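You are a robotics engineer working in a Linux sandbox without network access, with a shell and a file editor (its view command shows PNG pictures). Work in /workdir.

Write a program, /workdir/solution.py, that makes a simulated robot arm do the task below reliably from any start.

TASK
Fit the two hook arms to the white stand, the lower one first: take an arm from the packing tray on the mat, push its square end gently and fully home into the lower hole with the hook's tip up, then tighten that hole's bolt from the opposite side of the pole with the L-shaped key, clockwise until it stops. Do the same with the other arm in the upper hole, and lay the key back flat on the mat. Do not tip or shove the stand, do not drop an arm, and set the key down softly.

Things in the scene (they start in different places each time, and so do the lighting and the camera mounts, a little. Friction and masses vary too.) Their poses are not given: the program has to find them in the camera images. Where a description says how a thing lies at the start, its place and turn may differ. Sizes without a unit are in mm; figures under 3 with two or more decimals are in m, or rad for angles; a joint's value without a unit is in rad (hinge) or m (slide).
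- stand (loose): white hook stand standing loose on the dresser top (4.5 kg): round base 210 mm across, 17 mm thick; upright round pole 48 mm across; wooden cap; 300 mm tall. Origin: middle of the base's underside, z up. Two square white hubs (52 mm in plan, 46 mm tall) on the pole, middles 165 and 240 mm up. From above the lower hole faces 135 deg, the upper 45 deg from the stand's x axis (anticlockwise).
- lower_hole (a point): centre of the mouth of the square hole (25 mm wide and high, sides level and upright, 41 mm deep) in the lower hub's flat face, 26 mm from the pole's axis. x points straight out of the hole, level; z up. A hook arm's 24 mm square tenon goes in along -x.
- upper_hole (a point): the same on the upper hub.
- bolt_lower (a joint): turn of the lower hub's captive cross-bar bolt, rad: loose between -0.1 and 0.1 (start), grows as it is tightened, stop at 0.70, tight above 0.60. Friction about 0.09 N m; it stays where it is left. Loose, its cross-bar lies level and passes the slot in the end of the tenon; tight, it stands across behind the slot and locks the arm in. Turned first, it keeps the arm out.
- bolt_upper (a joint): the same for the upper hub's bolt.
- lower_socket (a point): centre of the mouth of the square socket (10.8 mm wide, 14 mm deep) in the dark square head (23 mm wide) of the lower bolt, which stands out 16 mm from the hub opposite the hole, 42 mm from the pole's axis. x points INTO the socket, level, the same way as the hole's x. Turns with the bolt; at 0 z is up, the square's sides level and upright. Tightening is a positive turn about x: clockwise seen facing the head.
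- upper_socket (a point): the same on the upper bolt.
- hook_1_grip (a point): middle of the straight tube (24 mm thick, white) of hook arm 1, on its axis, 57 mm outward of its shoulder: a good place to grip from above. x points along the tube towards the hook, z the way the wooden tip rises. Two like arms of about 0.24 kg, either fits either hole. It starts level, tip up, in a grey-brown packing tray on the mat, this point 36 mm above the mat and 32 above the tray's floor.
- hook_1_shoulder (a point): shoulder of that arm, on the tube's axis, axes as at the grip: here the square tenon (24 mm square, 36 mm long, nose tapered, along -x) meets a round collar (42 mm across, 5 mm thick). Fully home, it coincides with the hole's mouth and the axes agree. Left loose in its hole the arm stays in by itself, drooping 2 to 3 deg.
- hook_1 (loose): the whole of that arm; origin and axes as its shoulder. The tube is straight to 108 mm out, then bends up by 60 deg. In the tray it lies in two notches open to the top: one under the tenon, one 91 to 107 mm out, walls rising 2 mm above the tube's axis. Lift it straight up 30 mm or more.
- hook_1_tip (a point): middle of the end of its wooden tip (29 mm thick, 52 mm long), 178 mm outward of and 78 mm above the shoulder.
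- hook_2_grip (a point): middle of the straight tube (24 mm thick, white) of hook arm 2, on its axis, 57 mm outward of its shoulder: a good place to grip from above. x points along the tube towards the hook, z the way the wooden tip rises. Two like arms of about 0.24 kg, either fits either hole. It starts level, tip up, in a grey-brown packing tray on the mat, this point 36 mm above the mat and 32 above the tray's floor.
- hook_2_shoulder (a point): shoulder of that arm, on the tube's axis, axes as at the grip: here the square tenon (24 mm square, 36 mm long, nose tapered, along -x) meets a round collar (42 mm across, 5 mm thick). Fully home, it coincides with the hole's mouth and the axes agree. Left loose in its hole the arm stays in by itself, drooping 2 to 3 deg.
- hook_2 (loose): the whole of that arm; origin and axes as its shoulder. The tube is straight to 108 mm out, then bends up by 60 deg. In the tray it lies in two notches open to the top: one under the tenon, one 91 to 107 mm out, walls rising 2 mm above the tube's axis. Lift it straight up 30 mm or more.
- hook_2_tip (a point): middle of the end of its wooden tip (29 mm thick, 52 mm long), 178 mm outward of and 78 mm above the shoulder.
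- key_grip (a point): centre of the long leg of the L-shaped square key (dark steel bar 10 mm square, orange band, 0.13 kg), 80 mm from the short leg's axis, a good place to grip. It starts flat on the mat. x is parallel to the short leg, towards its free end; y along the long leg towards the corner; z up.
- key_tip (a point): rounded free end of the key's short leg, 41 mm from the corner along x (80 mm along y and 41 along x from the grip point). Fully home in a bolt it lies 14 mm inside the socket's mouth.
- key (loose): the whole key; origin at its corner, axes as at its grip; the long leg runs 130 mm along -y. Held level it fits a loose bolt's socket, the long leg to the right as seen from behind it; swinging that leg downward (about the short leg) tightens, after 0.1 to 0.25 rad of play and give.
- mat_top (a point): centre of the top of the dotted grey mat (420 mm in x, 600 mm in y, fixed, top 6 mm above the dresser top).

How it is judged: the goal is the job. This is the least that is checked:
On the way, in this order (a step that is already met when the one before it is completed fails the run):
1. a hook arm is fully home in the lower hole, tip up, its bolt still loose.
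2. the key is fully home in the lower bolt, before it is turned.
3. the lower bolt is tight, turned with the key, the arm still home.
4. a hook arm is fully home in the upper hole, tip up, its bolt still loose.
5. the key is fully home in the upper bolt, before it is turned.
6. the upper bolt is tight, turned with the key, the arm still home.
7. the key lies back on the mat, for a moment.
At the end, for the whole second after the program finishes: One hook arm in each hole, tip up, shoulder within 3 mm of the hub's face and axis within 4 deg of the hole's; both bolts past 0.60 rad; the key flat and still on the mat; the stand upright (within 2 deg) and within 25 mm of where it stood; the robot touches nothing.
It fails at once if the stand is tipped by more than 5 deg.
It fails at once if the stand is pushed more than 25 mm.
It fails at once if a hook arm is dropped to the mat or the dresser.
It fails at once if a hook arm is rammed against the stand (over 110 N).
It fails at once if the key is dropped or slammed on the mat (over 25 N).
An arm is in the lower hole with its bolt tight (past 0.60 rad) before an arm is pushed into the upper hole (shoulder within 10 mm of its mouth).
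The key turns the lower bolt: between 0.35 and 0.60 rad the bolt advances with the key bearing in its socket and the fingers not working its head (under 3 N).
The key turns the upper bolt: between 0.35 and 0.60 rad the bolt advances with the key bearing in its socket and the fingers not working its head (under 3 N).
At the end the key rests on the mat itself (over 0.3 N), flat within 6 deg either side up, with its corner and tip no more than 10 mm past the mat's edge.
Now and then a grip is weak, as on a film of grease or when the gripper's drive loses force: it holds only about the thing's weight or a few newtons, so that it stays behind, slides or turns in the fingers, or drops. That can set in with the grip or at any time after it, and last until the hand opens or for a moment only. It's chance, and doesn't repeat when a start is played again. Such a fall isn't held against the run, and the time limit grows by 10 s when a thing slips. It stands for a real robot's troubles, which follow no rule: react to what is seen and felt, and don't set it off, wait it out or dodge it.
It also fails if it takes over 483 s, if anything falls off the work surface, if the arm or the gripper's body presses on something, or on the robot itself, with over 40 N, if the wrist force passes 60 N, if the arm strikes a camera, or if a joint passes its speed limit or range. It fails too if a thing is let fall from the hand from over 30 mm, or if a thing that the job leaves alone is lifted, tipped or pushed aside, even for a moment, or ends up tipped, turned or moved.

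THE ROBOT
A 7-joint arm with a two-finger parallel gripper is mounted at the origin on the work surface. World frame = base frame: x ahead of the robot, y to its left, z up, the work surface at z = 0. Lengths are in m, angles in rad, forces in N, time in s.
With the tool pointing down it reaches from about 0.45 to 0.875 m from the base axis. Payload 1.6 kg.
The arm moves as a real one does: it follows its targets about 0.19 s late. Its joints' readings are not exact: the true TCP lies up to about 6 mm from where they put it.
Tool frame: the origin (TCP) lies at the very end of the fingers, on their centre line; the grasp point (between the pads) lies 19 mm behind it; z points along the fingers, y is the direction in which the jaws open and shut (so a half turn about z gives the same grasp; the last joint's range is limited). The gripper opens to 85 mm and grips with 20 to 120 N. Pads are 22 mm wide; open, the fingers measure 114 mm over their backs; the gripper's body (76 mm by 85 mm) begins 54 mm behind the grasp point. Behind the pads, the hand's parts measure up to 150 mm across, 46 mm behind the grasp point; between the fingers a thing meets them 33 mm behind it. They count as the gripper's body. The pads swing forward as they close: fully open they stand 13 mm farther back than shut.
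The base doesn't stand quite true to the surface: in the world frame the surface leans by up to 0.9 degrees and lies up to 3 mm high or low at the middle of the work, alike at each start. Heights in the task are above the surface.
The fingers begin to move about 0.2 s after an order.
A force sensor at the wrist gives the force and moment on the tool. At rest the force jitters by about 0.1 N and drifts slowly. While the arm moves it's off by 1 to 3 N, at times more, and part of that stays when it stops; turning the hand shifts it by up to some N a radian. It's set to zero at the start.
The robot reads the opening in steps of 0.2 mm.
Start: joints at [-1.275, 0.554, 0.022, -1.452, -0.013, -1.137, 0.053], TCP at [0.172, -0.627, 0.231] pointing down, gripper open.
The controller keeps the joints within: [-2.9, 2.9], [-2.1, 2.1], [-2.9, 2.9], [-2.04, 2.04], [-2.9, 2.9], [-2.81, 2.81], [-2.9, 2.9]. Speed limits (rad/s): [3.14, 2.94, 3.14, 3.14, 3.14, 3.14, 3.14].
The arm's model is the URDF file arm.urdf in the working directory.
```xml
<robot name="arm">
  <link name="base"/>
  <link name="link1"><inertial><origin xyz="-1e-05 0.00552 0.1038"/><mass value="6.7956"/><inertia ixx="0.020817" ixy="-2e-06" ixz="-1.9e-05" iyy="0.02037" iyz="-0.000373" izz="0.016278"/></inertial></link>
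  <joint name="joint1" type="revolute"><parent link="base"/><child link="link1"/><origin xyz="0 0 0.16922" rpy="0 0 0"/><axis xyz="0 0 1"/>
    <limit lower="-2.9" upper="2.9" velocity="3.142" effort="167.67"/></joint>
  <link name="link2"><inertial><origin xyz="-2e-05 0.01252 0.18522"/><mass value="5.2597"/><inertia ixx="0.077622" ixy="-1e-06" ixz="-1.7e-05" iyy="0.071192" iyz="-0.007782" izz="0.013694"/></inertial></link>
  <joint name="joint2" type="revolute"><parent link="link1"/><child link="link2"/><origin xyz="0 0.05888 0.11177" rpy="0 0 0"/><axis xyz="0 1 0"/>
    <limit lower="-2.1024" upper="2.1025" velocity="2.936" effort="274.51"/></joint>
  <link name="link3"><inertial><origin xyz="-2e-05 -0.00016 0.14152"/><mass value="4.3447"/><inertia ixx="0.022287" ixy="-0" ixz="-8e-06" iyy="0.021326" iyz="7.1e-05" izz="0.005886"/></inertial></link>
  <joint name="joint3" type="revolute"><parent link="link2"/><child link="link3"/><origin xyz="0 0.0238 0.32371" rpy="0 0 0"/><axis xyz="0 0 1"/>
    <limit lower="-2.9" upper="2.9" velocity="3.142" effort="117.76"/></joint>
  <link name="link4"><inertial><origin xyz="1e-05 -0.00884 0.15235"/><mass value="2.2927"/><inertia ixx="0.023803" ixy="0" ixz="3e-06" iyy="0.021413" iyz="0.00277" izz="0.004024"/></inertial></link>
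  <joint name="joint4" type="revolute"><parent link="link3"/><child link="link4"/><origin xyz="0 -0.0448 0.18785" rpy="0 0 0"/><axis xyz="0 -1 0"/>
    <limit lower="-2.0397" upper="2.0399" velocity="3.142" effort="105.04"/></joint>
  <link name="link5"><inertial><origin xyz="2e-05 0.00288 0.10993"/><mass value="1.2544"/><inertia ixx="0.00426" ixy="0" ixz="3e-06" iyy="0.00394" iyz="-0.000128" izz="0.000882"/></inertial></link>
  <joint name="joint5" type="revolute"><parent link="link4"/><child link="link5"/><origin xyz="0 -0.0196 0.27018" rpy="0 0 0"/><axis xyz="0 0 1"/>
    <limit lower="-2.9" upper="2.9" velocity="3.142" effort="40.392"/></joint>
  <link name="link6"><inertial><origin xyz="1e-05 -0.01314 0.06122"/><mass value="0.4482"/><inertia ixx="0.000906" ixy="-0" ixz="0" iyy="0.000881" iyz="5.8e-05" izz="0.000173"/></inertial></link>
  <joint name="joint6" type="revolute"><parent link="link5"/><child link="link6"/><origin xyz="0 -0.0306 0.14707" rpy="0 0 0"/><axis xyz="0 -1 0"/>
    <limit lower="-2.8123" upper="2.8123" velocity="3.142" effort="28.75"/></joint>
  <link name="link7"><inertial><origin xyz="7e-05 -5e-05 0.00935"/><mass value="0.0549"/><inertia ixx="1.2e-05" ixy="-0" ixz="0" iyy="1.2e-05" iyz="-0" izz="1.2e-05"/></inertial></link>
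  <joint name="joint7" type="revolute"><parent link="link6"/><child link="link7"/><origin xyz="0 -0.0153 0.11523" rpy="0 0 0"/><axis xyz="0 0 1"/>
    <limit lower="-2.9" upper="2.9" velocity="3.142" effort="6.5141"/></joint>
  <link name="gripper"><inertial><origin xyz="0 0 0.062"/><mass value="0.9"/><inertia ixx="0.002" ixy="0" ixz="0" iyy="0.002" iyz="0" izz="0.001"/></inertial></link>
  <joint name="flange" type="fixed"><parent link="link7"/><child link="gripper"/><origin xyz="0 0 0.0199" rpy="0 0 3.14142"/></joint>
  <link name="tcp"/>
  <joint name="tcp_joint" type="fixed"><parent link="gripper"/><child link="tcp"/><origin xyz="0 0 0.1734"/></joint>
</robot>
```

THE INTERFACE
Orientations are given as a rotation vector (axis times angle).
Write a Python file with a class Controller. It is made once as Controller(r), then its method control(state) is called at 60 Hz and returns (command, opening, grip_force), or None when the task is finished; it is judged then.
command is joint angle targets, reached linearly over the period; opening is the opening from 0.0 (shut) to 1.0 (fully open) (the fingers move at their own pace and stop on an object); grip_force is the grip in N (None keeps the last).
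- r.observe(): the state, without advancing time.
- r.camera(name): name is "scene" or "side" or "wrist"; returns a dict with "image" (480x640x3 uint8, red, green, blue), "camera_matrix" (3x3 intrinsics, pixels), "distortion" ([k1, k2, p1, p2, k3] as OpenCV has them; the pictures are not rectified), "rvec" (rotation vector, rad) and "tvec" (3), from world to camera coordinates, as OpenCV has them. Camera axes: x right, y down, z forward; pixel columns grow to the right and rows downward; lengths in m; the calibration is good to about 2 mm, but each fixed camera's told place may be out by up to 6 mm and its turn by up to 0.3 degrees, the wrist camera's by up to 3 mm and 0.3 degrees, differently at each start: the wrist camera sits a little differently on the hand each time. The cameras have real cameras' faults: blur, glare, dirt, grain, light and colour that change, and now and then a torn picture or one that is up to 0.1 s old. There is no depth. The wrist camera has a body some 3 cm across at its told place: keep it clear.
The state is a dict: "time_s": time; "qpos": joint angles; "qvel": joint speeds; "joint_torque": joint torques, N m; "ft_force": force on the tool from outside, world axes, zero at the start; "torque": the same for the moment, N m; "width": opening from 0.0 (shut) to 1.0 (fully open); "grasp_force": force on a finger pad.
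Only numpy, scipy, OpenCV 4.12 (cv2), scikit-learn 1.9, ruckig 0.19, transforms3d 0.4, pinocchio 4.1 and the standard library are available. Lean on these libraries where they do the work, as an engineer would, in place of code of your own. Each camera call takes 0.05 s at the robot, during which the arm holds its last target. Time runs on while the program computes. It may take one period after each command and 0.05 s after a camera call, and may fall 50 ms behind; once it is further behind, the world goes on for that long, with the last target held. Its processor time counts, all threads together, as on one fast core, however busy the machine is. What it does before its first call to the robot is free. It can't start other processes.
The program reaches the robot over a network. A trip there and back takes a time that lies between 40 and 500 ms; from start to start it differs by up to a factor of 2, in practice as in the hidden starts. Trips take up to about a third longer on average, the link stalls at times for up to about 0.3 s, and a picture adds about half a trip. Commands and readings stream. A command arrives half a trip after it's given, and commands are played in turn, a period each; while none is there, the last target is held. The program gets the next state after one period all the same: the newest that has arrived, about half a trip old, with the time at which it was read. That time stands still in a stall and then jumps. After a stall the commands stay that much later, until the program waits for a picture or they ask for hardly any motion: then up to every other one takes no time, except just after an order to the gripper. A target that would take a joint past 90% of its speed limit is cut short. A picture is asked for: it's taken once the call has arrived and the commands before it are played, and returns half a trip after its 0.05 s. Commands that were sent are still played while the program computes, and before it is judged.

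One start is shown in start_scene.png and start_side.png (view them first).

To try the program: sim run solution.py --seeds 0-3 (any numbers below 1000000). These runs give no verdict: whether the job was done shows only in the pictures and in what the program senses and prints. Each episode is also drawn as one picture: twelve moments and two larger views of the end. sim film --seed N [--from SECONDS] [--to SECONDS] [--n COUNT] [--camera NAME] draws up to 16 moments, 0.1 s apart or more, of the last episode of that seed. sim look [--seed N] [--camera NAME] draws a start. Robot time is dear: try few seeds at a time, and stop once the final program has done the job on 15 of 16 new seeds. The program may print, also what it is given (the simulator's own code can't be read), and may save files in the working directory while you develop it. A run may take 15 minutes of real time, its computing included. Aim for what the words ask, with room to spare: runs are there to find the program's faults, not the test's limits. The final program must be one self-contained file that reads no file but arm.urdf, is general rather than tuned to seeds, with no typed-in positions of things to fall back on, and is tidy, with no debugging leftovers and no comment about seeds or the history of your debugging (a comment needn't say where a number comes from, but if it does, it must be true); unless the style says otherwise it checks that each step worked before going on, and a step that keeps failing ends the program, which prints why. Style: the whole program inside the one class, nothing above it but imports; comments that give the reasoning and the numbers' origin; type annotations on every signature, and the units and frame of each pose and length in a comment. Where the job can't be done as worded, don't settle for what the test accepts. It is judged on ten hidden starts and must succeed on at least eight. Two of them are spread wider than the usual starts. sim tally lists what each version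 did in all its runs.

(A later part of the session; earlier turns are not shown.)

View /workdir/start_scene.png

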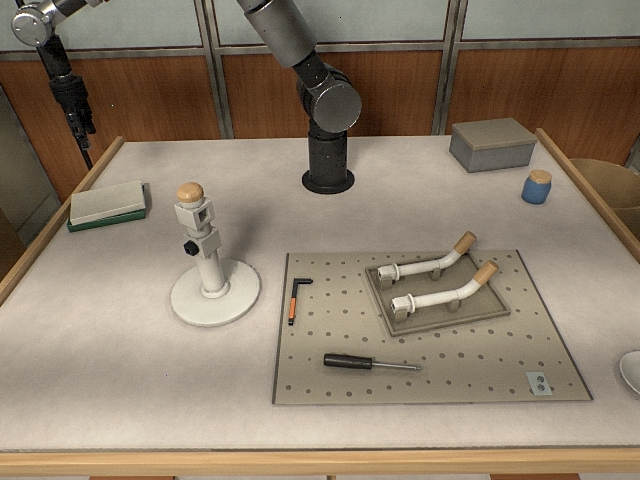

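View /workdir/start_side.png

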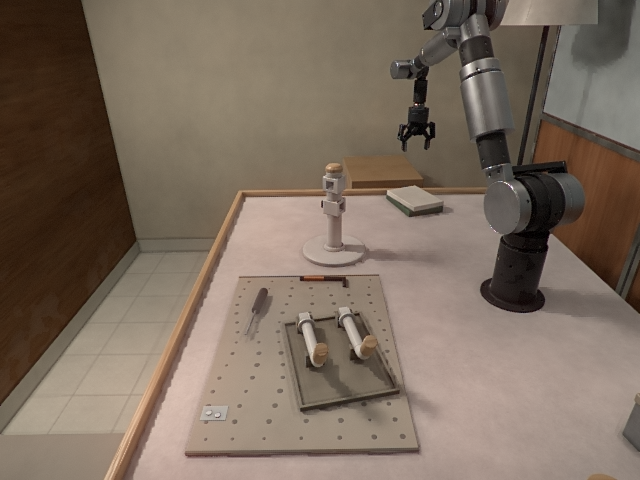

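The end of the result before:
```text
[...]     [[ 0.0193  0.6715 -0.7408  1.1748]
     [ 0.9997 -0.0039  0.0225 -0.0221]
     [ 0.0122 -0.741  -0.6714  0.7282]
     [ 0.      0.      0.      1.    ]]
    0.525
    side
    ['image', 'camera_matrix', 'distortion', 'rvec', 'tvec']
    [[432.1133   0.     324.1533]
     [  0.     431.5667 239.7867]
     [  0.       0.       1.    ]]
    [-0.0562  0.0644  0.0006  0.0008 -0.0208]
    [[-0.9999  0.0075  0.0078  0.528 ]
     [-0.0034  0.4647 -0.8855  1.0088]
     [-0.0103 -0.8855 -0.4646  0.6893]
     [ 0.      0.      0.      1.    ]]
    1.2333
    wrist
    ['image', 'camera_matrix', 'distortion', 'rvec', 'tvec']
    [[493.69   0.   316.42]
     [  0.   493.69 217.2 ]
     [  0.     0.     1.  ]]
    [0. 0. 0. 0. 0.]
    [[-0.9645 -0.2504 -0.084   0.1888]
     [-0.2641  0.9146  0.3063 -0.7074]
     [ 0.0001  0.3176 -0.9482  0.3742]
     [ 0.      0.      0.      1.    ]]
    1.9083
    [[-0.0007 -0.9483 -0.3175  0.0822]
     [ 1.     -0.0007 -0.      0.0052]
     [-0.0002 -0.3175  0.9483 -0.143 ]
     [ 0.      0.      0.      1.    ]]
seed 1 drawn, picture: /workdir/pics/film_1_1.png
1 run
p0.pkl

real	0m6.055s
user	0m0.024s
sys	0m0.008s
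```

```bash
cd /workdir; cat > dev/k.py <<'E'
import numpy as np, pickle, cv2, pinocchio as pin
from scipy.spatial.transform import Rotation as Ro
np.set_printoptions(precision=3,suppress=True,linewidth=160)
o=pickle.load(open('data/p0.pkl','rb'))
def bp(c,uv,z):
    R=cv2.Rodrigues(np.array(c['rvec']))[0]; p=-R.T@c['tvec']
    d=R.T@np.r_[cv2.undistortPoints(np.array([[uv]],float),c['camera_matrix'],np.array(c['distortion']))[0,0],1]
    return p+d*(z-p[2])/d[2]
c=o['scene']
for n,uv,z in [('cap',(182,187),.29),('base',(208,291),.017),('key',(333,293),.016),('h1',(430,258),.042),('h2',(431,292),.042),('m',(281,238),.006),('m',(590,386),.006)]: print(n,bp(c,uv,z))
m=pin.buildModelFromUrdf('arm.urdf'); d=m.createData(); f=m.getFrameId('tcp')
lim=np.array([2.9,2.1,2.9,2.04,2.9,2.81,2.9])
def ik(T,q):
    q=q.copy(); fr=[0,1,3,4,5,6]
    for i in range(80):
        J=pin.computeFrameJacobian(m,d,q,f,pin.LOCAL_WORLD_ALIGNED); pin.framesForwardKinematics(m,d,q); M=d.oMf[f]
        e=np.r_[T[:3,3]-M.translation,pin.log3(T[:3,:3]@M.rotation.T)]
        if abs(e).max()<1e-6: return q
        J=J[:,fr]; s=np.linalg.solve(J.T@J+1e-5*np.eye(6),J.T@e); q[fr]+=s*min(1,.3/abs(s).max())
def P(x=0,y=0,z=0,rx=0,ry=0,rz=0):
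    T=np.eye(4); T[:3,3]=x,y,z; T[:3,:3]=Ro.from_euler('xyz',[rx,ry,rz]).as_matrix(); return T
def best(Ts):
    b=(-9,None)
    for s in np.arange(-1.4,1.41,.2):
        T=Ts[0]; az=np.arctan2(T[1,3],T[0,3]); yaw=np.arctan2(T[1,0],T[0,0])
        q=np.array([az-s*.6,.5,s,-1.5,0,-1.1,az-yaw]); Q=[]
        for T in Ts:
            q=ik(T,q)
            if q is None: break
            if not Q: q[6]=(q[6]+np.pi)%(2*np.pi)-np.pi
            Q.append(q)
        else:
            Q=np.array(Q); mg=min((lim-abs(Q)).min(),(-Q[:,3]).min()-.2,(-Q[:,5]).min()-.15)
            sc=min(mg,.25)-.02*abs(s)
            if sc>b[0]: b=(sc,s)
    return '%5.2f/%4.1f'%b if b[1] is not None else '   --     '
if __name__=='__main__':
  for sx,sy in [(.53,-.25),(.58,-.28),(.63,-.33)]:
    for yaw in [-30,-15,0,15,30]:
        S=P(sx,sy,0,rz=np.radians(yaw)); out=[]
        for a,z in [(135,.165),(45,.24)]:
            H=S@P(z=z,rz=np.radians(a))
            out.append(best([H@P(x,0,-.019+dz,rx=np.pi) for x,dz in[(.14,.15),(.14,0),(.083,0)]]))
        for tilt in [0,.3]:
          for a,z in [(135,.165),(45,.24)]:
            H=S@P(z=z,rz=np.radians(a))
            out.append(best([H@P(-x,rx=t)@P(y=-.08,rx=-tilt)@P(z=-.019,rx=np.pi,rz=-np.pi/2) for x,t in[(.1,0),(.069,0),(.069,.3),(.069,.6),(.069,1.0),(.1,.8)]]))
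        for a,z in [(135,.165),(45,.24)]:
            H=S@P(z=z,rz=np.radians(a))
            out.append(best([H@P(-x,rx=t)@P(y=-.08)@P(z=-.019,rx=np.pi,rz=np.pi/2) for x,t in[(.1,0),(.069,0),(.069,.3),(.069,.6),(.069,1.0),(.1,.8)]]))
        print(sx,sy,'%4d'%yaw,*out,sep=' | ')
E
python3 dev/k.py
```

```bash
cd /workdir; for s in $(seq 7 30); do sim look --seed $s >/dev/null; done; python3 -c "
import cv2,numpy as np
im=[cv2.imread(f'pics/look_{i}.png')[140:430,110:610] for i in range(8,32)]
cv2.imwrite('m.png',np.vstack([np.hstack(im[i:i+4]) for i in range(0,24,4)]))
"; sim tally
```

View /workdir/m.png

```text
cap [ 0.552 -0.253  0.29 ]
base [ 0.554 -0.253  0.017]
key [0.561 0.018 0.016]
h1 [0.481 0.241 0.042]
h2 [0.582 0.222 0.042]
m [ 0.371 -0.106  0.006]
m [0.783 0.485 0.006]
0.53 | -0.25 |  -30 |  0.23/-0.8 |  0.25/-0.0 |  0.25/-0.0 |  0.25/-0.0 |  0.25/-0.0 |  0.24/-0.6 |  0.25/-0.2 |  0.25/ 0.2
0.53 | -0.25 |  -15 |  0.12/-0.4 |  0.25/-0.0 |  0.25/-0.0 |  0.25/-0.0 |  0.25/-0.0 |  0.25/-0.2 |  0.25/-0.0 |  0.24/ 0.4
0.53 | -0.25 |    0 |  0.03/-0.2 |  0.25/-0.0 |  0.25/-0.0 |  0.25/-0.0 |  0.25/-0.0 |  0.25/-0.0 |  0.25/-0.0 |  0.23/ 0.8
0.53 | -0.25 |   15 |  0.17/-1.4 |  0.25/-0.0 |  0.25/-0.0 |  0.25/-0.0 |  0.25/-0.0 |  0.25/-0.0 |  0.25/-0.0 |  0.23/ 1.2
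0.53 | -0.25 |   30 |  0.18/-1.4 |  0.25/-0.0 |  0.25/-0.0 |  0.25/-0.0 |  0.25/-0.0 |  0.25/-0.0 |  0.25/-0.0 |  0.23/-0.8
0.58 | -0.28 |  -30 |  0.25/-0.0 |  0.25/-0.0 |  0.24/ 0.2 |  0.25/-0.0 |  0.25/-0.0 |  0.25/-0.0 |  0.22/ 0.2 |  0.25/-0.0
0.58 | -0.28 |  -15 |  0.23/-0.4 |  0.25/-0.0 |  0.25/-0.0 |  0.25/-0.0 |  0.25/-0.0 |  0.25/-0.0 |  0.25/-0.0 |  0.24/ 0.4
0.58 | -0.28 |    0 |  0.13/-0.0 |  0.25/-0.0 |  0.25/-0.0 |  0.25/ 0.2 |  0.25/-0.0 |  0.25/-0.0 |  0.25/-0.0 |  0.23/ 0.8
0.58 | -0.28 |   15 |  0.22/-1.4 |  0.25/-0.0 |  0.25/-0.0 |  0.22/ 1.2 |  0.25/-0.0 |  0.25/-0.0 |  0.25/-0.0 |  0.18/ 1.4
0.58 | -0.28 |   30 |  0.23/-0.8 |  0.25/-0.0 |  0.25/-0.0 |    --      |  0.25/-0.0 |  0.25/-0.0 |  0.25/-0.0 |    --     
0.63 | -0.33 |  -30 |  0.25/-0.0 |  0.24/ 0.2 |    --      |  0.25/-0.0 |  0.23/ 1.2 |  0.25/-0.0 |    --      |  0.25/-0.0
0.63 | -0.33 |  -15 |  0.25/-0.0 |  0.25/-0.0 |    --      |    --      |  0.25/-0.0 |  0.25/-0.0 |    --      |    --     
0.63 | -0.33 |    0 |  0.25/ 0.2 |  0.25/-0.0 |  0.25/-0.0 |    --      |  0.25/-0.0 |  0.23/ 1.0 |  0.25/-0.0 |    --     
0.63 | -0.33 |   15 |  0.23/-1.2 |  0.25/-0.0 |  0.25/-0.0 |    --      |  0.25/-0.0 |    --      |  0.25/-0.0 |    --     
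0.63 | -0.33 |   30 |  0.23/-0.8 |  0.25/-0.0 |  0.25/-0.0 |    --      |  0.25/-0.0 |    --      |  0.25/-0.0 |    --
```

```text
version 1, dev/p0.py: 1 runs, on seeds 1; peak wrist force 0 N, highest fall 0 mm, largest shift of a thing to be left alone 0 mm
The program as it stands hasn't run.
```

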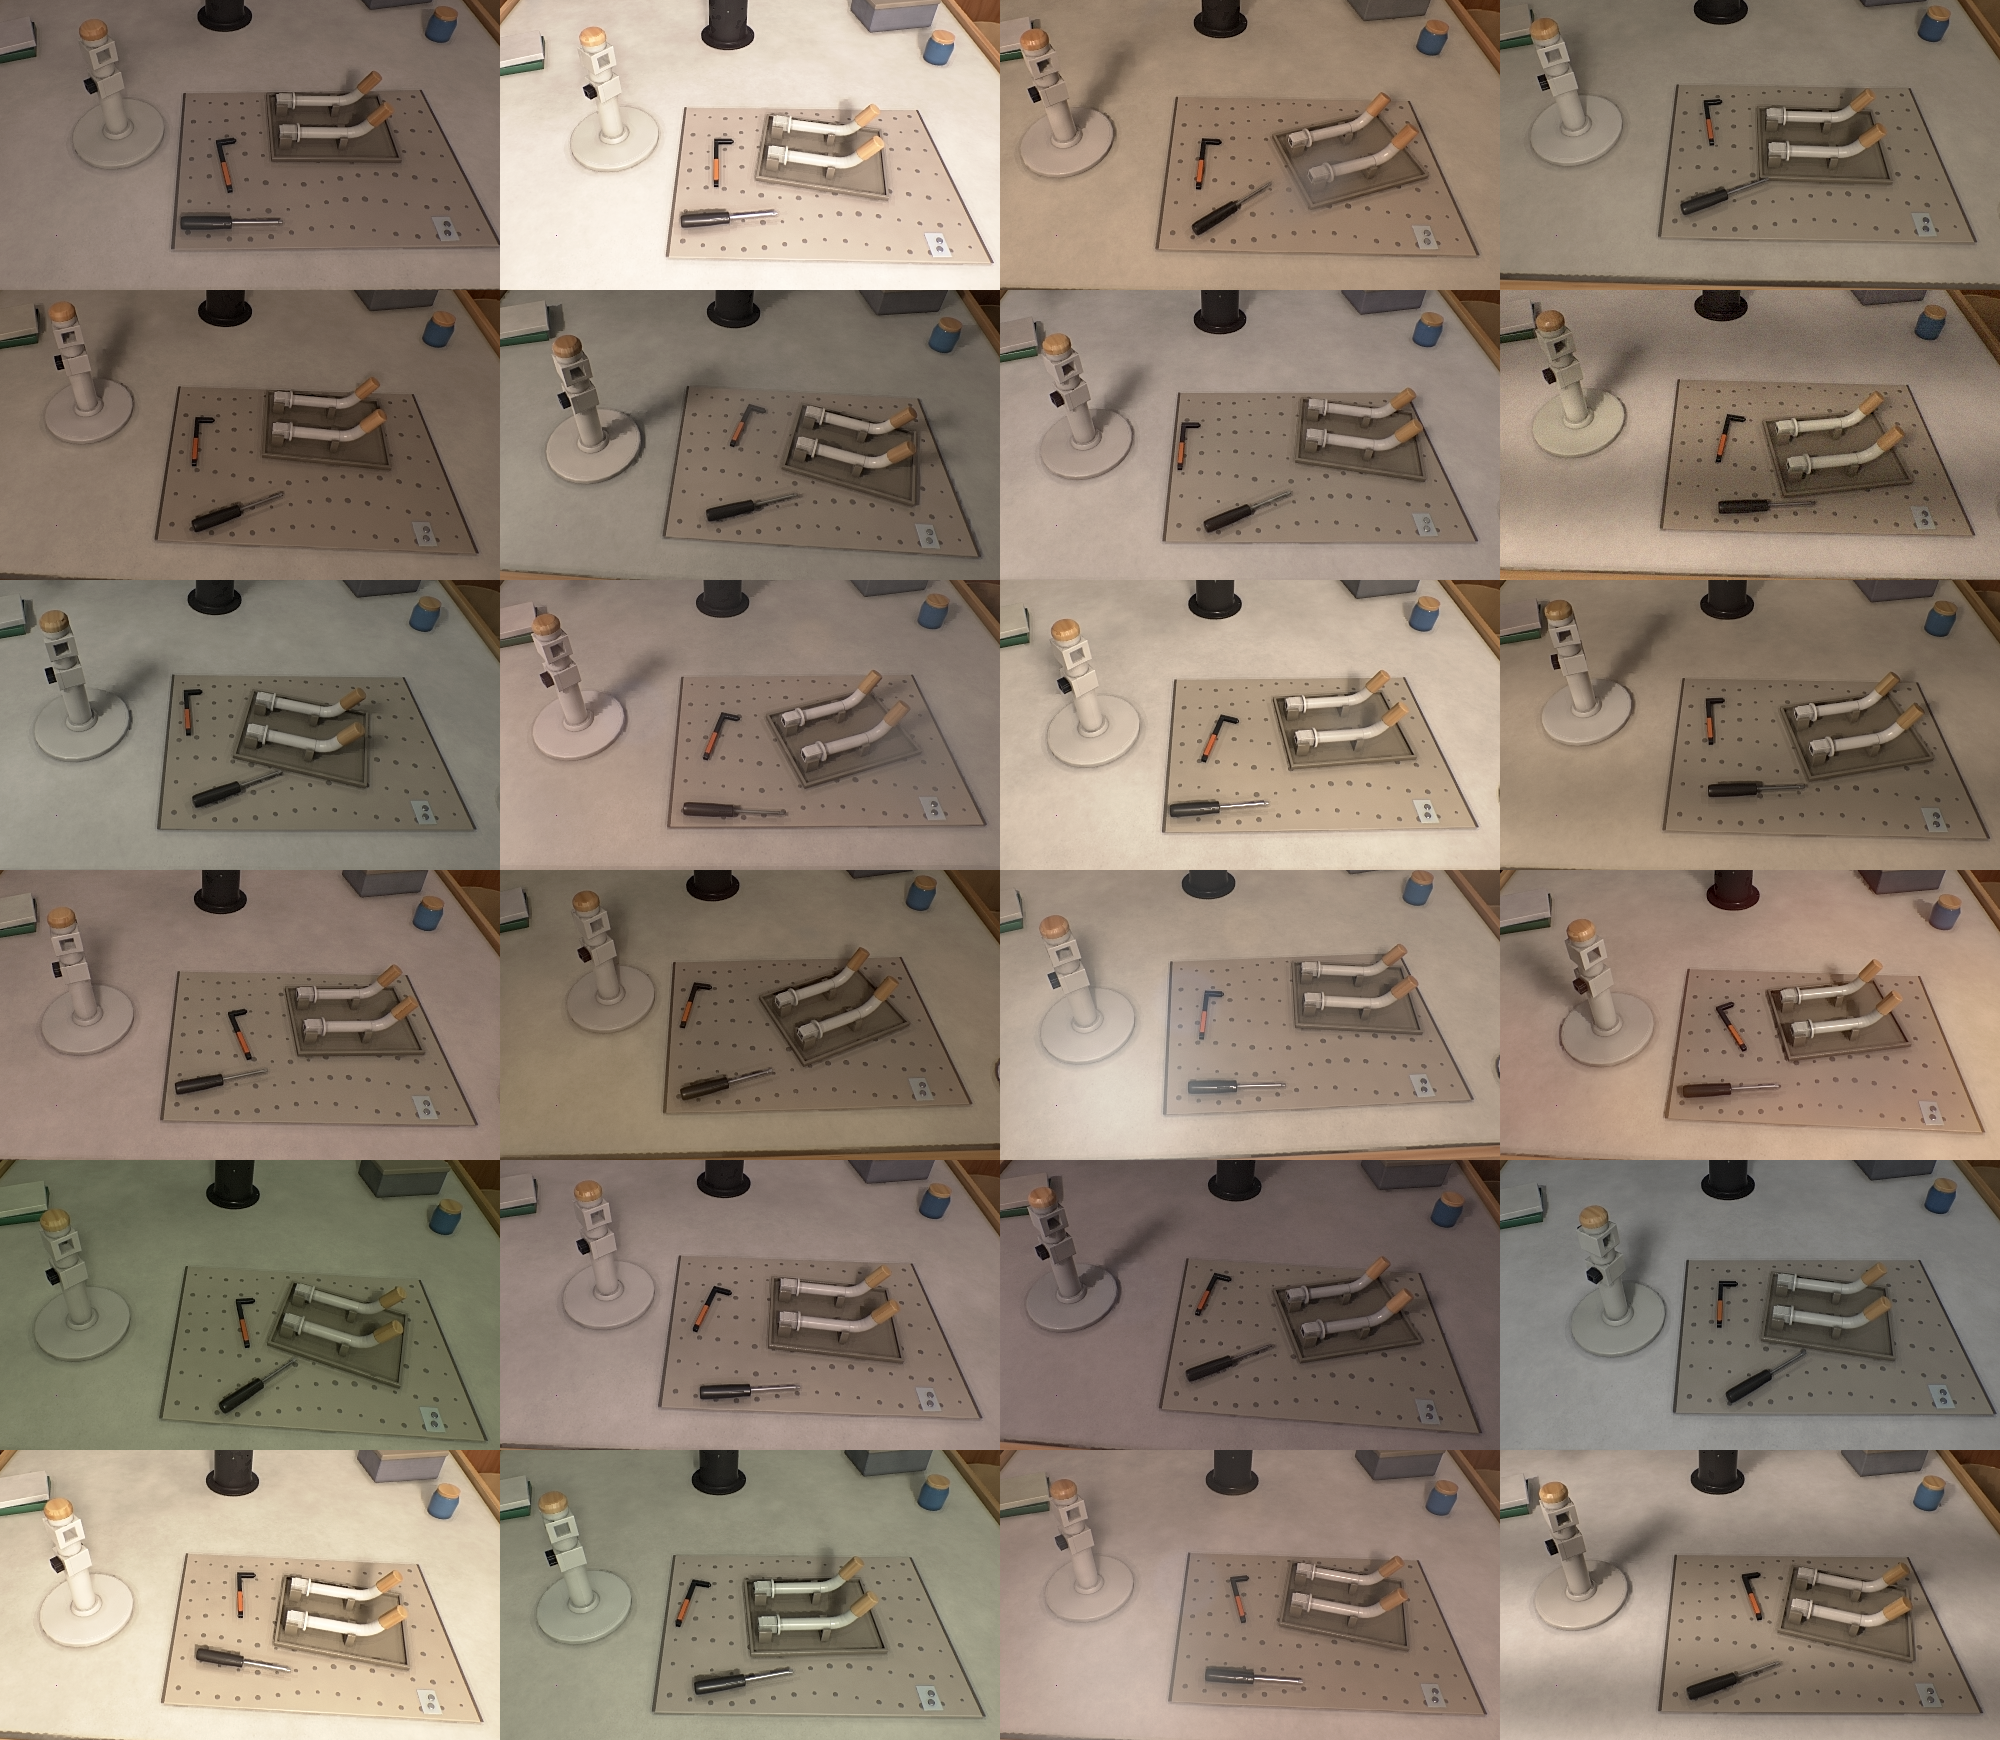

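```bash
cd /workdir; cat > dev/p1.py <<'E'
import numpy as np, pickle, cv2, pinocchio as pin
from scipy.spatial.transform import Rotation as Ro
def P(x=0,y=0,z=0,rx=0,ry=0,rz=0):
    T=np.eye(4); T[:3,3]=x,y,z; T[:3,:3]=Ro.from_euler('xyz',[rx,ry,rz]).as_matrix(); return T
class Controller:
    def __init__(s,r):
        s.r=r; s.m=pin.buildModelFromUrdf('arm.urdf'); s.d=s.m.createData(); s.f=s.m.getFrameId('tcp'); s.job=s.run(); s.q=None; s.op=1.; s.gf=60; s.log=[]; s.pics=[]; s.tag=''
    def fk(s,q):
        pin.framesForwardKinematics(s.m,s.d,q); return s.d.oMf[s.f].homogeneous.copy()
    def ik(s,T,q):
        q=q.copy(); fr=[0,1,3,4,5,6]
        for i in range(80):
            J=pin.computeFrameJacobian(s.m,s.d,q,s.f,pin.LOCAL_WORLD_ALIGNED); M=s.fk(q)
            e=np.r_[T[:3,3]-M[:3,3],pin.log3(T[:3,:3]@M[:3,:3].T)]
            if abs(e).max()<1e-6: return q
            J=J[:,fr]; d=np.linalg.solve(J.T@J+1e-5*np.eye(6),J.T@e); q[fr]+=d*min(1,.3/abs(d).max())
    def control(s,st):
        s.st=st
        if s.q is None: s.q=np.array(st['qpos'])
        try: next(s.job)
        except StopIteration:
            pickle.dump((s.log,s.pics),open('data/p1.pkl','wb')); return None
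        s.log.append((st,s.q.copy(),s.op,s.tag))
        return s.q,s.op,s.gf
    def wait(s,t):
        for i in range(int(t*60)): yield
    def go(s,T):
        az=np.arctan2(T[1,3],T[0,3]); yaw=np.arctan2(T[1,0],T[0,0])
        q=s.ik(T,np.array([az,.5,0,-1.5,0,-1.1,az-yaw])); q[6]=(q[6]+np.pi)%(2*np.pi)-np.pi
        print(q.round(2)); q=np.clip(q,-np.array([2.9,2.1,2.9,2.02,2.9,2.8,2.88]),2.88)
        q0=s.q.copy(); n=int(60*max(.8,1.875*abs(q-q0).max()/1.6))
        for i in range(1,n+1):
            u=i/n; s.q=q0+(q-q0)*u**3*(10-15*u+6*u*u); yield
    def line(s,T,t):
        T0=s.fk(s.q); w=pin.log3(T[:3,:3]@T0[:3,:3].T); n=int(t*60)
        for i in range(1,n+1):
            u=i/n; u=u**3*(10-15*u+6*u*u); M=T0+(T-T0)*u; M[:3,:3]=pin.exp3(w*u)@T0[:3,:3]; s.q=s.ik(M,s.q); yield
    def pic(s,tag,names=['wrist']):
        s.tag=tag
        yield from s.wait(.8)
        for n in names:
            c=s.r.camera(n); c.update(name=n,tag=tag,q=np.array(s.r.observe()['qpos']),qc=s.q.copy()); s.pics.append(c)
        s.tag=''
    def run(s):
        yield from s.pic('start',['scene','side','wrist'])
        S=P(.553,-.253,rz=np.radians(-12))
        yield from s.line(P(z=.17)@s.fk(s.q),1.2)
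        for a,z in [(225,.22),(315,.19),(45,.22),(135,.2)]:
            H=S@P(z=z,rz=np.radians(a))
            T=H@P(.085,0,.05)@P(ry=.45)@P(rx=np.pi); U=T.copy(); U[2,3]=.36
            yield from s.go(U); yield from s.go(T); yield from s.pic('stand%d'%a); yield from s.go(U)
        yield from s.go(P(.53,.28,.2,rx=np.pi,rz=1.45)); yield from s.pic('tray')
        yield from s.go(P(.582,.24,.12,rx=np.pi,rz=1.45)); yield from s.pic('hook')
        yield from s.go(P(.60,.29,.14)@P(ry=.3)@P(rx=np.pi,rz=-.1)); yield from s.pic('hook2')
        yield from s.go(P(.53,.018,.09,rx=np.pi)); yield from s.pic('key')
        s.op=0; yield from s.wait(1); yield from s.pic('keyshut')
        s.op=.3;yield from s.go(P(.54,.04,.07,rz=1.57)@P(ry=.4)@P(rx=np.pi)); yield from s.pic('key2')
E
time sim run dev/p1.py --seeds 1; python3 -c "
import pickle,cv2,numpy as np
l,p=pickle.load(open('data/p1.pkl','rb'))
im=[cv2.resize(c['image'][...,::-1],None,fx=1.5,fy=1.5,interpolation=cv2.INTER_CUBIC) for c in p[3:]]
cv2.imwrite('m.png',np.vstack([np.hstack(im[0:2]),np.hstack(im[2:4])]))
cv2.imwrite('m2.png',np.vstack([np.hstack(im[4:6]),np.hstack(im[6:8]),np.hstack(im[8:10])]))
"
```

View /workdir/m.png

View /workdir/m2.png

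```text
seed 1: ran (39.56 s)
  peaks (forces smoothed over 0.04 s; joint_speed as a share of its limit): {'wrist_N': 2.11, 'joint_speed': 0.48}
  printed:
    [-0.75  0.26  0.   -1.6   0.47 -1.21  1.67]
    [-0.75  0.33  0.   -1.73  0.52 -1.03  1.56]
    [-0.75  0.26  0.   -1.6   0.47 -1.21  1.67]
    [-0.54  0.85  0.   -0.65  0.21 -2.04  0.51]
    [-0.54  0.88  0.   -0.89  0.2  -1.78  0.45]
    [-0.54  0.85  0.   -0.65  0.21 -2.04  0.51]
    [-0.15  0.71  0.   -0.97 -0.3  -1.8  -0.74]
    [-0.15  0.74  0.   -1.13 -0.29 -1.62 -0.68]
    [-0.15  0.71  0.   -0.97 -0.3  -1.8  -0.74]
    [-0.11  0.1   0.   -1.89 -0.44 -0.91 -2.02]
    [-0.11  0.21  0.   -2.07 -0.59 -0.65 -1.82]
    [-0.11  0.1   0.   -1.89 -0.44 -0.91 -2.02]
    [ 0.53  0.5   0.   -1.63 -0.   -1.01 -0.92]
    [ 0.44  0.64  0.   -1.61 -0.   -0.89 -1.01]
    [ 0.43  0.83  0.   -1.2   0.13 -1.38  0.49]
    [ 0.09  0.54  0.   -1.91 -0.   -0.69  0.09]
    [ 0.33  0.65  0.   -1.9  -0.54 -0.8  -0.82]
seed 1 drawn, picture: /workdir/pics/film_2_1.png
1 run

real	0m47.793s
user	0m0.033s
sys	0m0.008s
```

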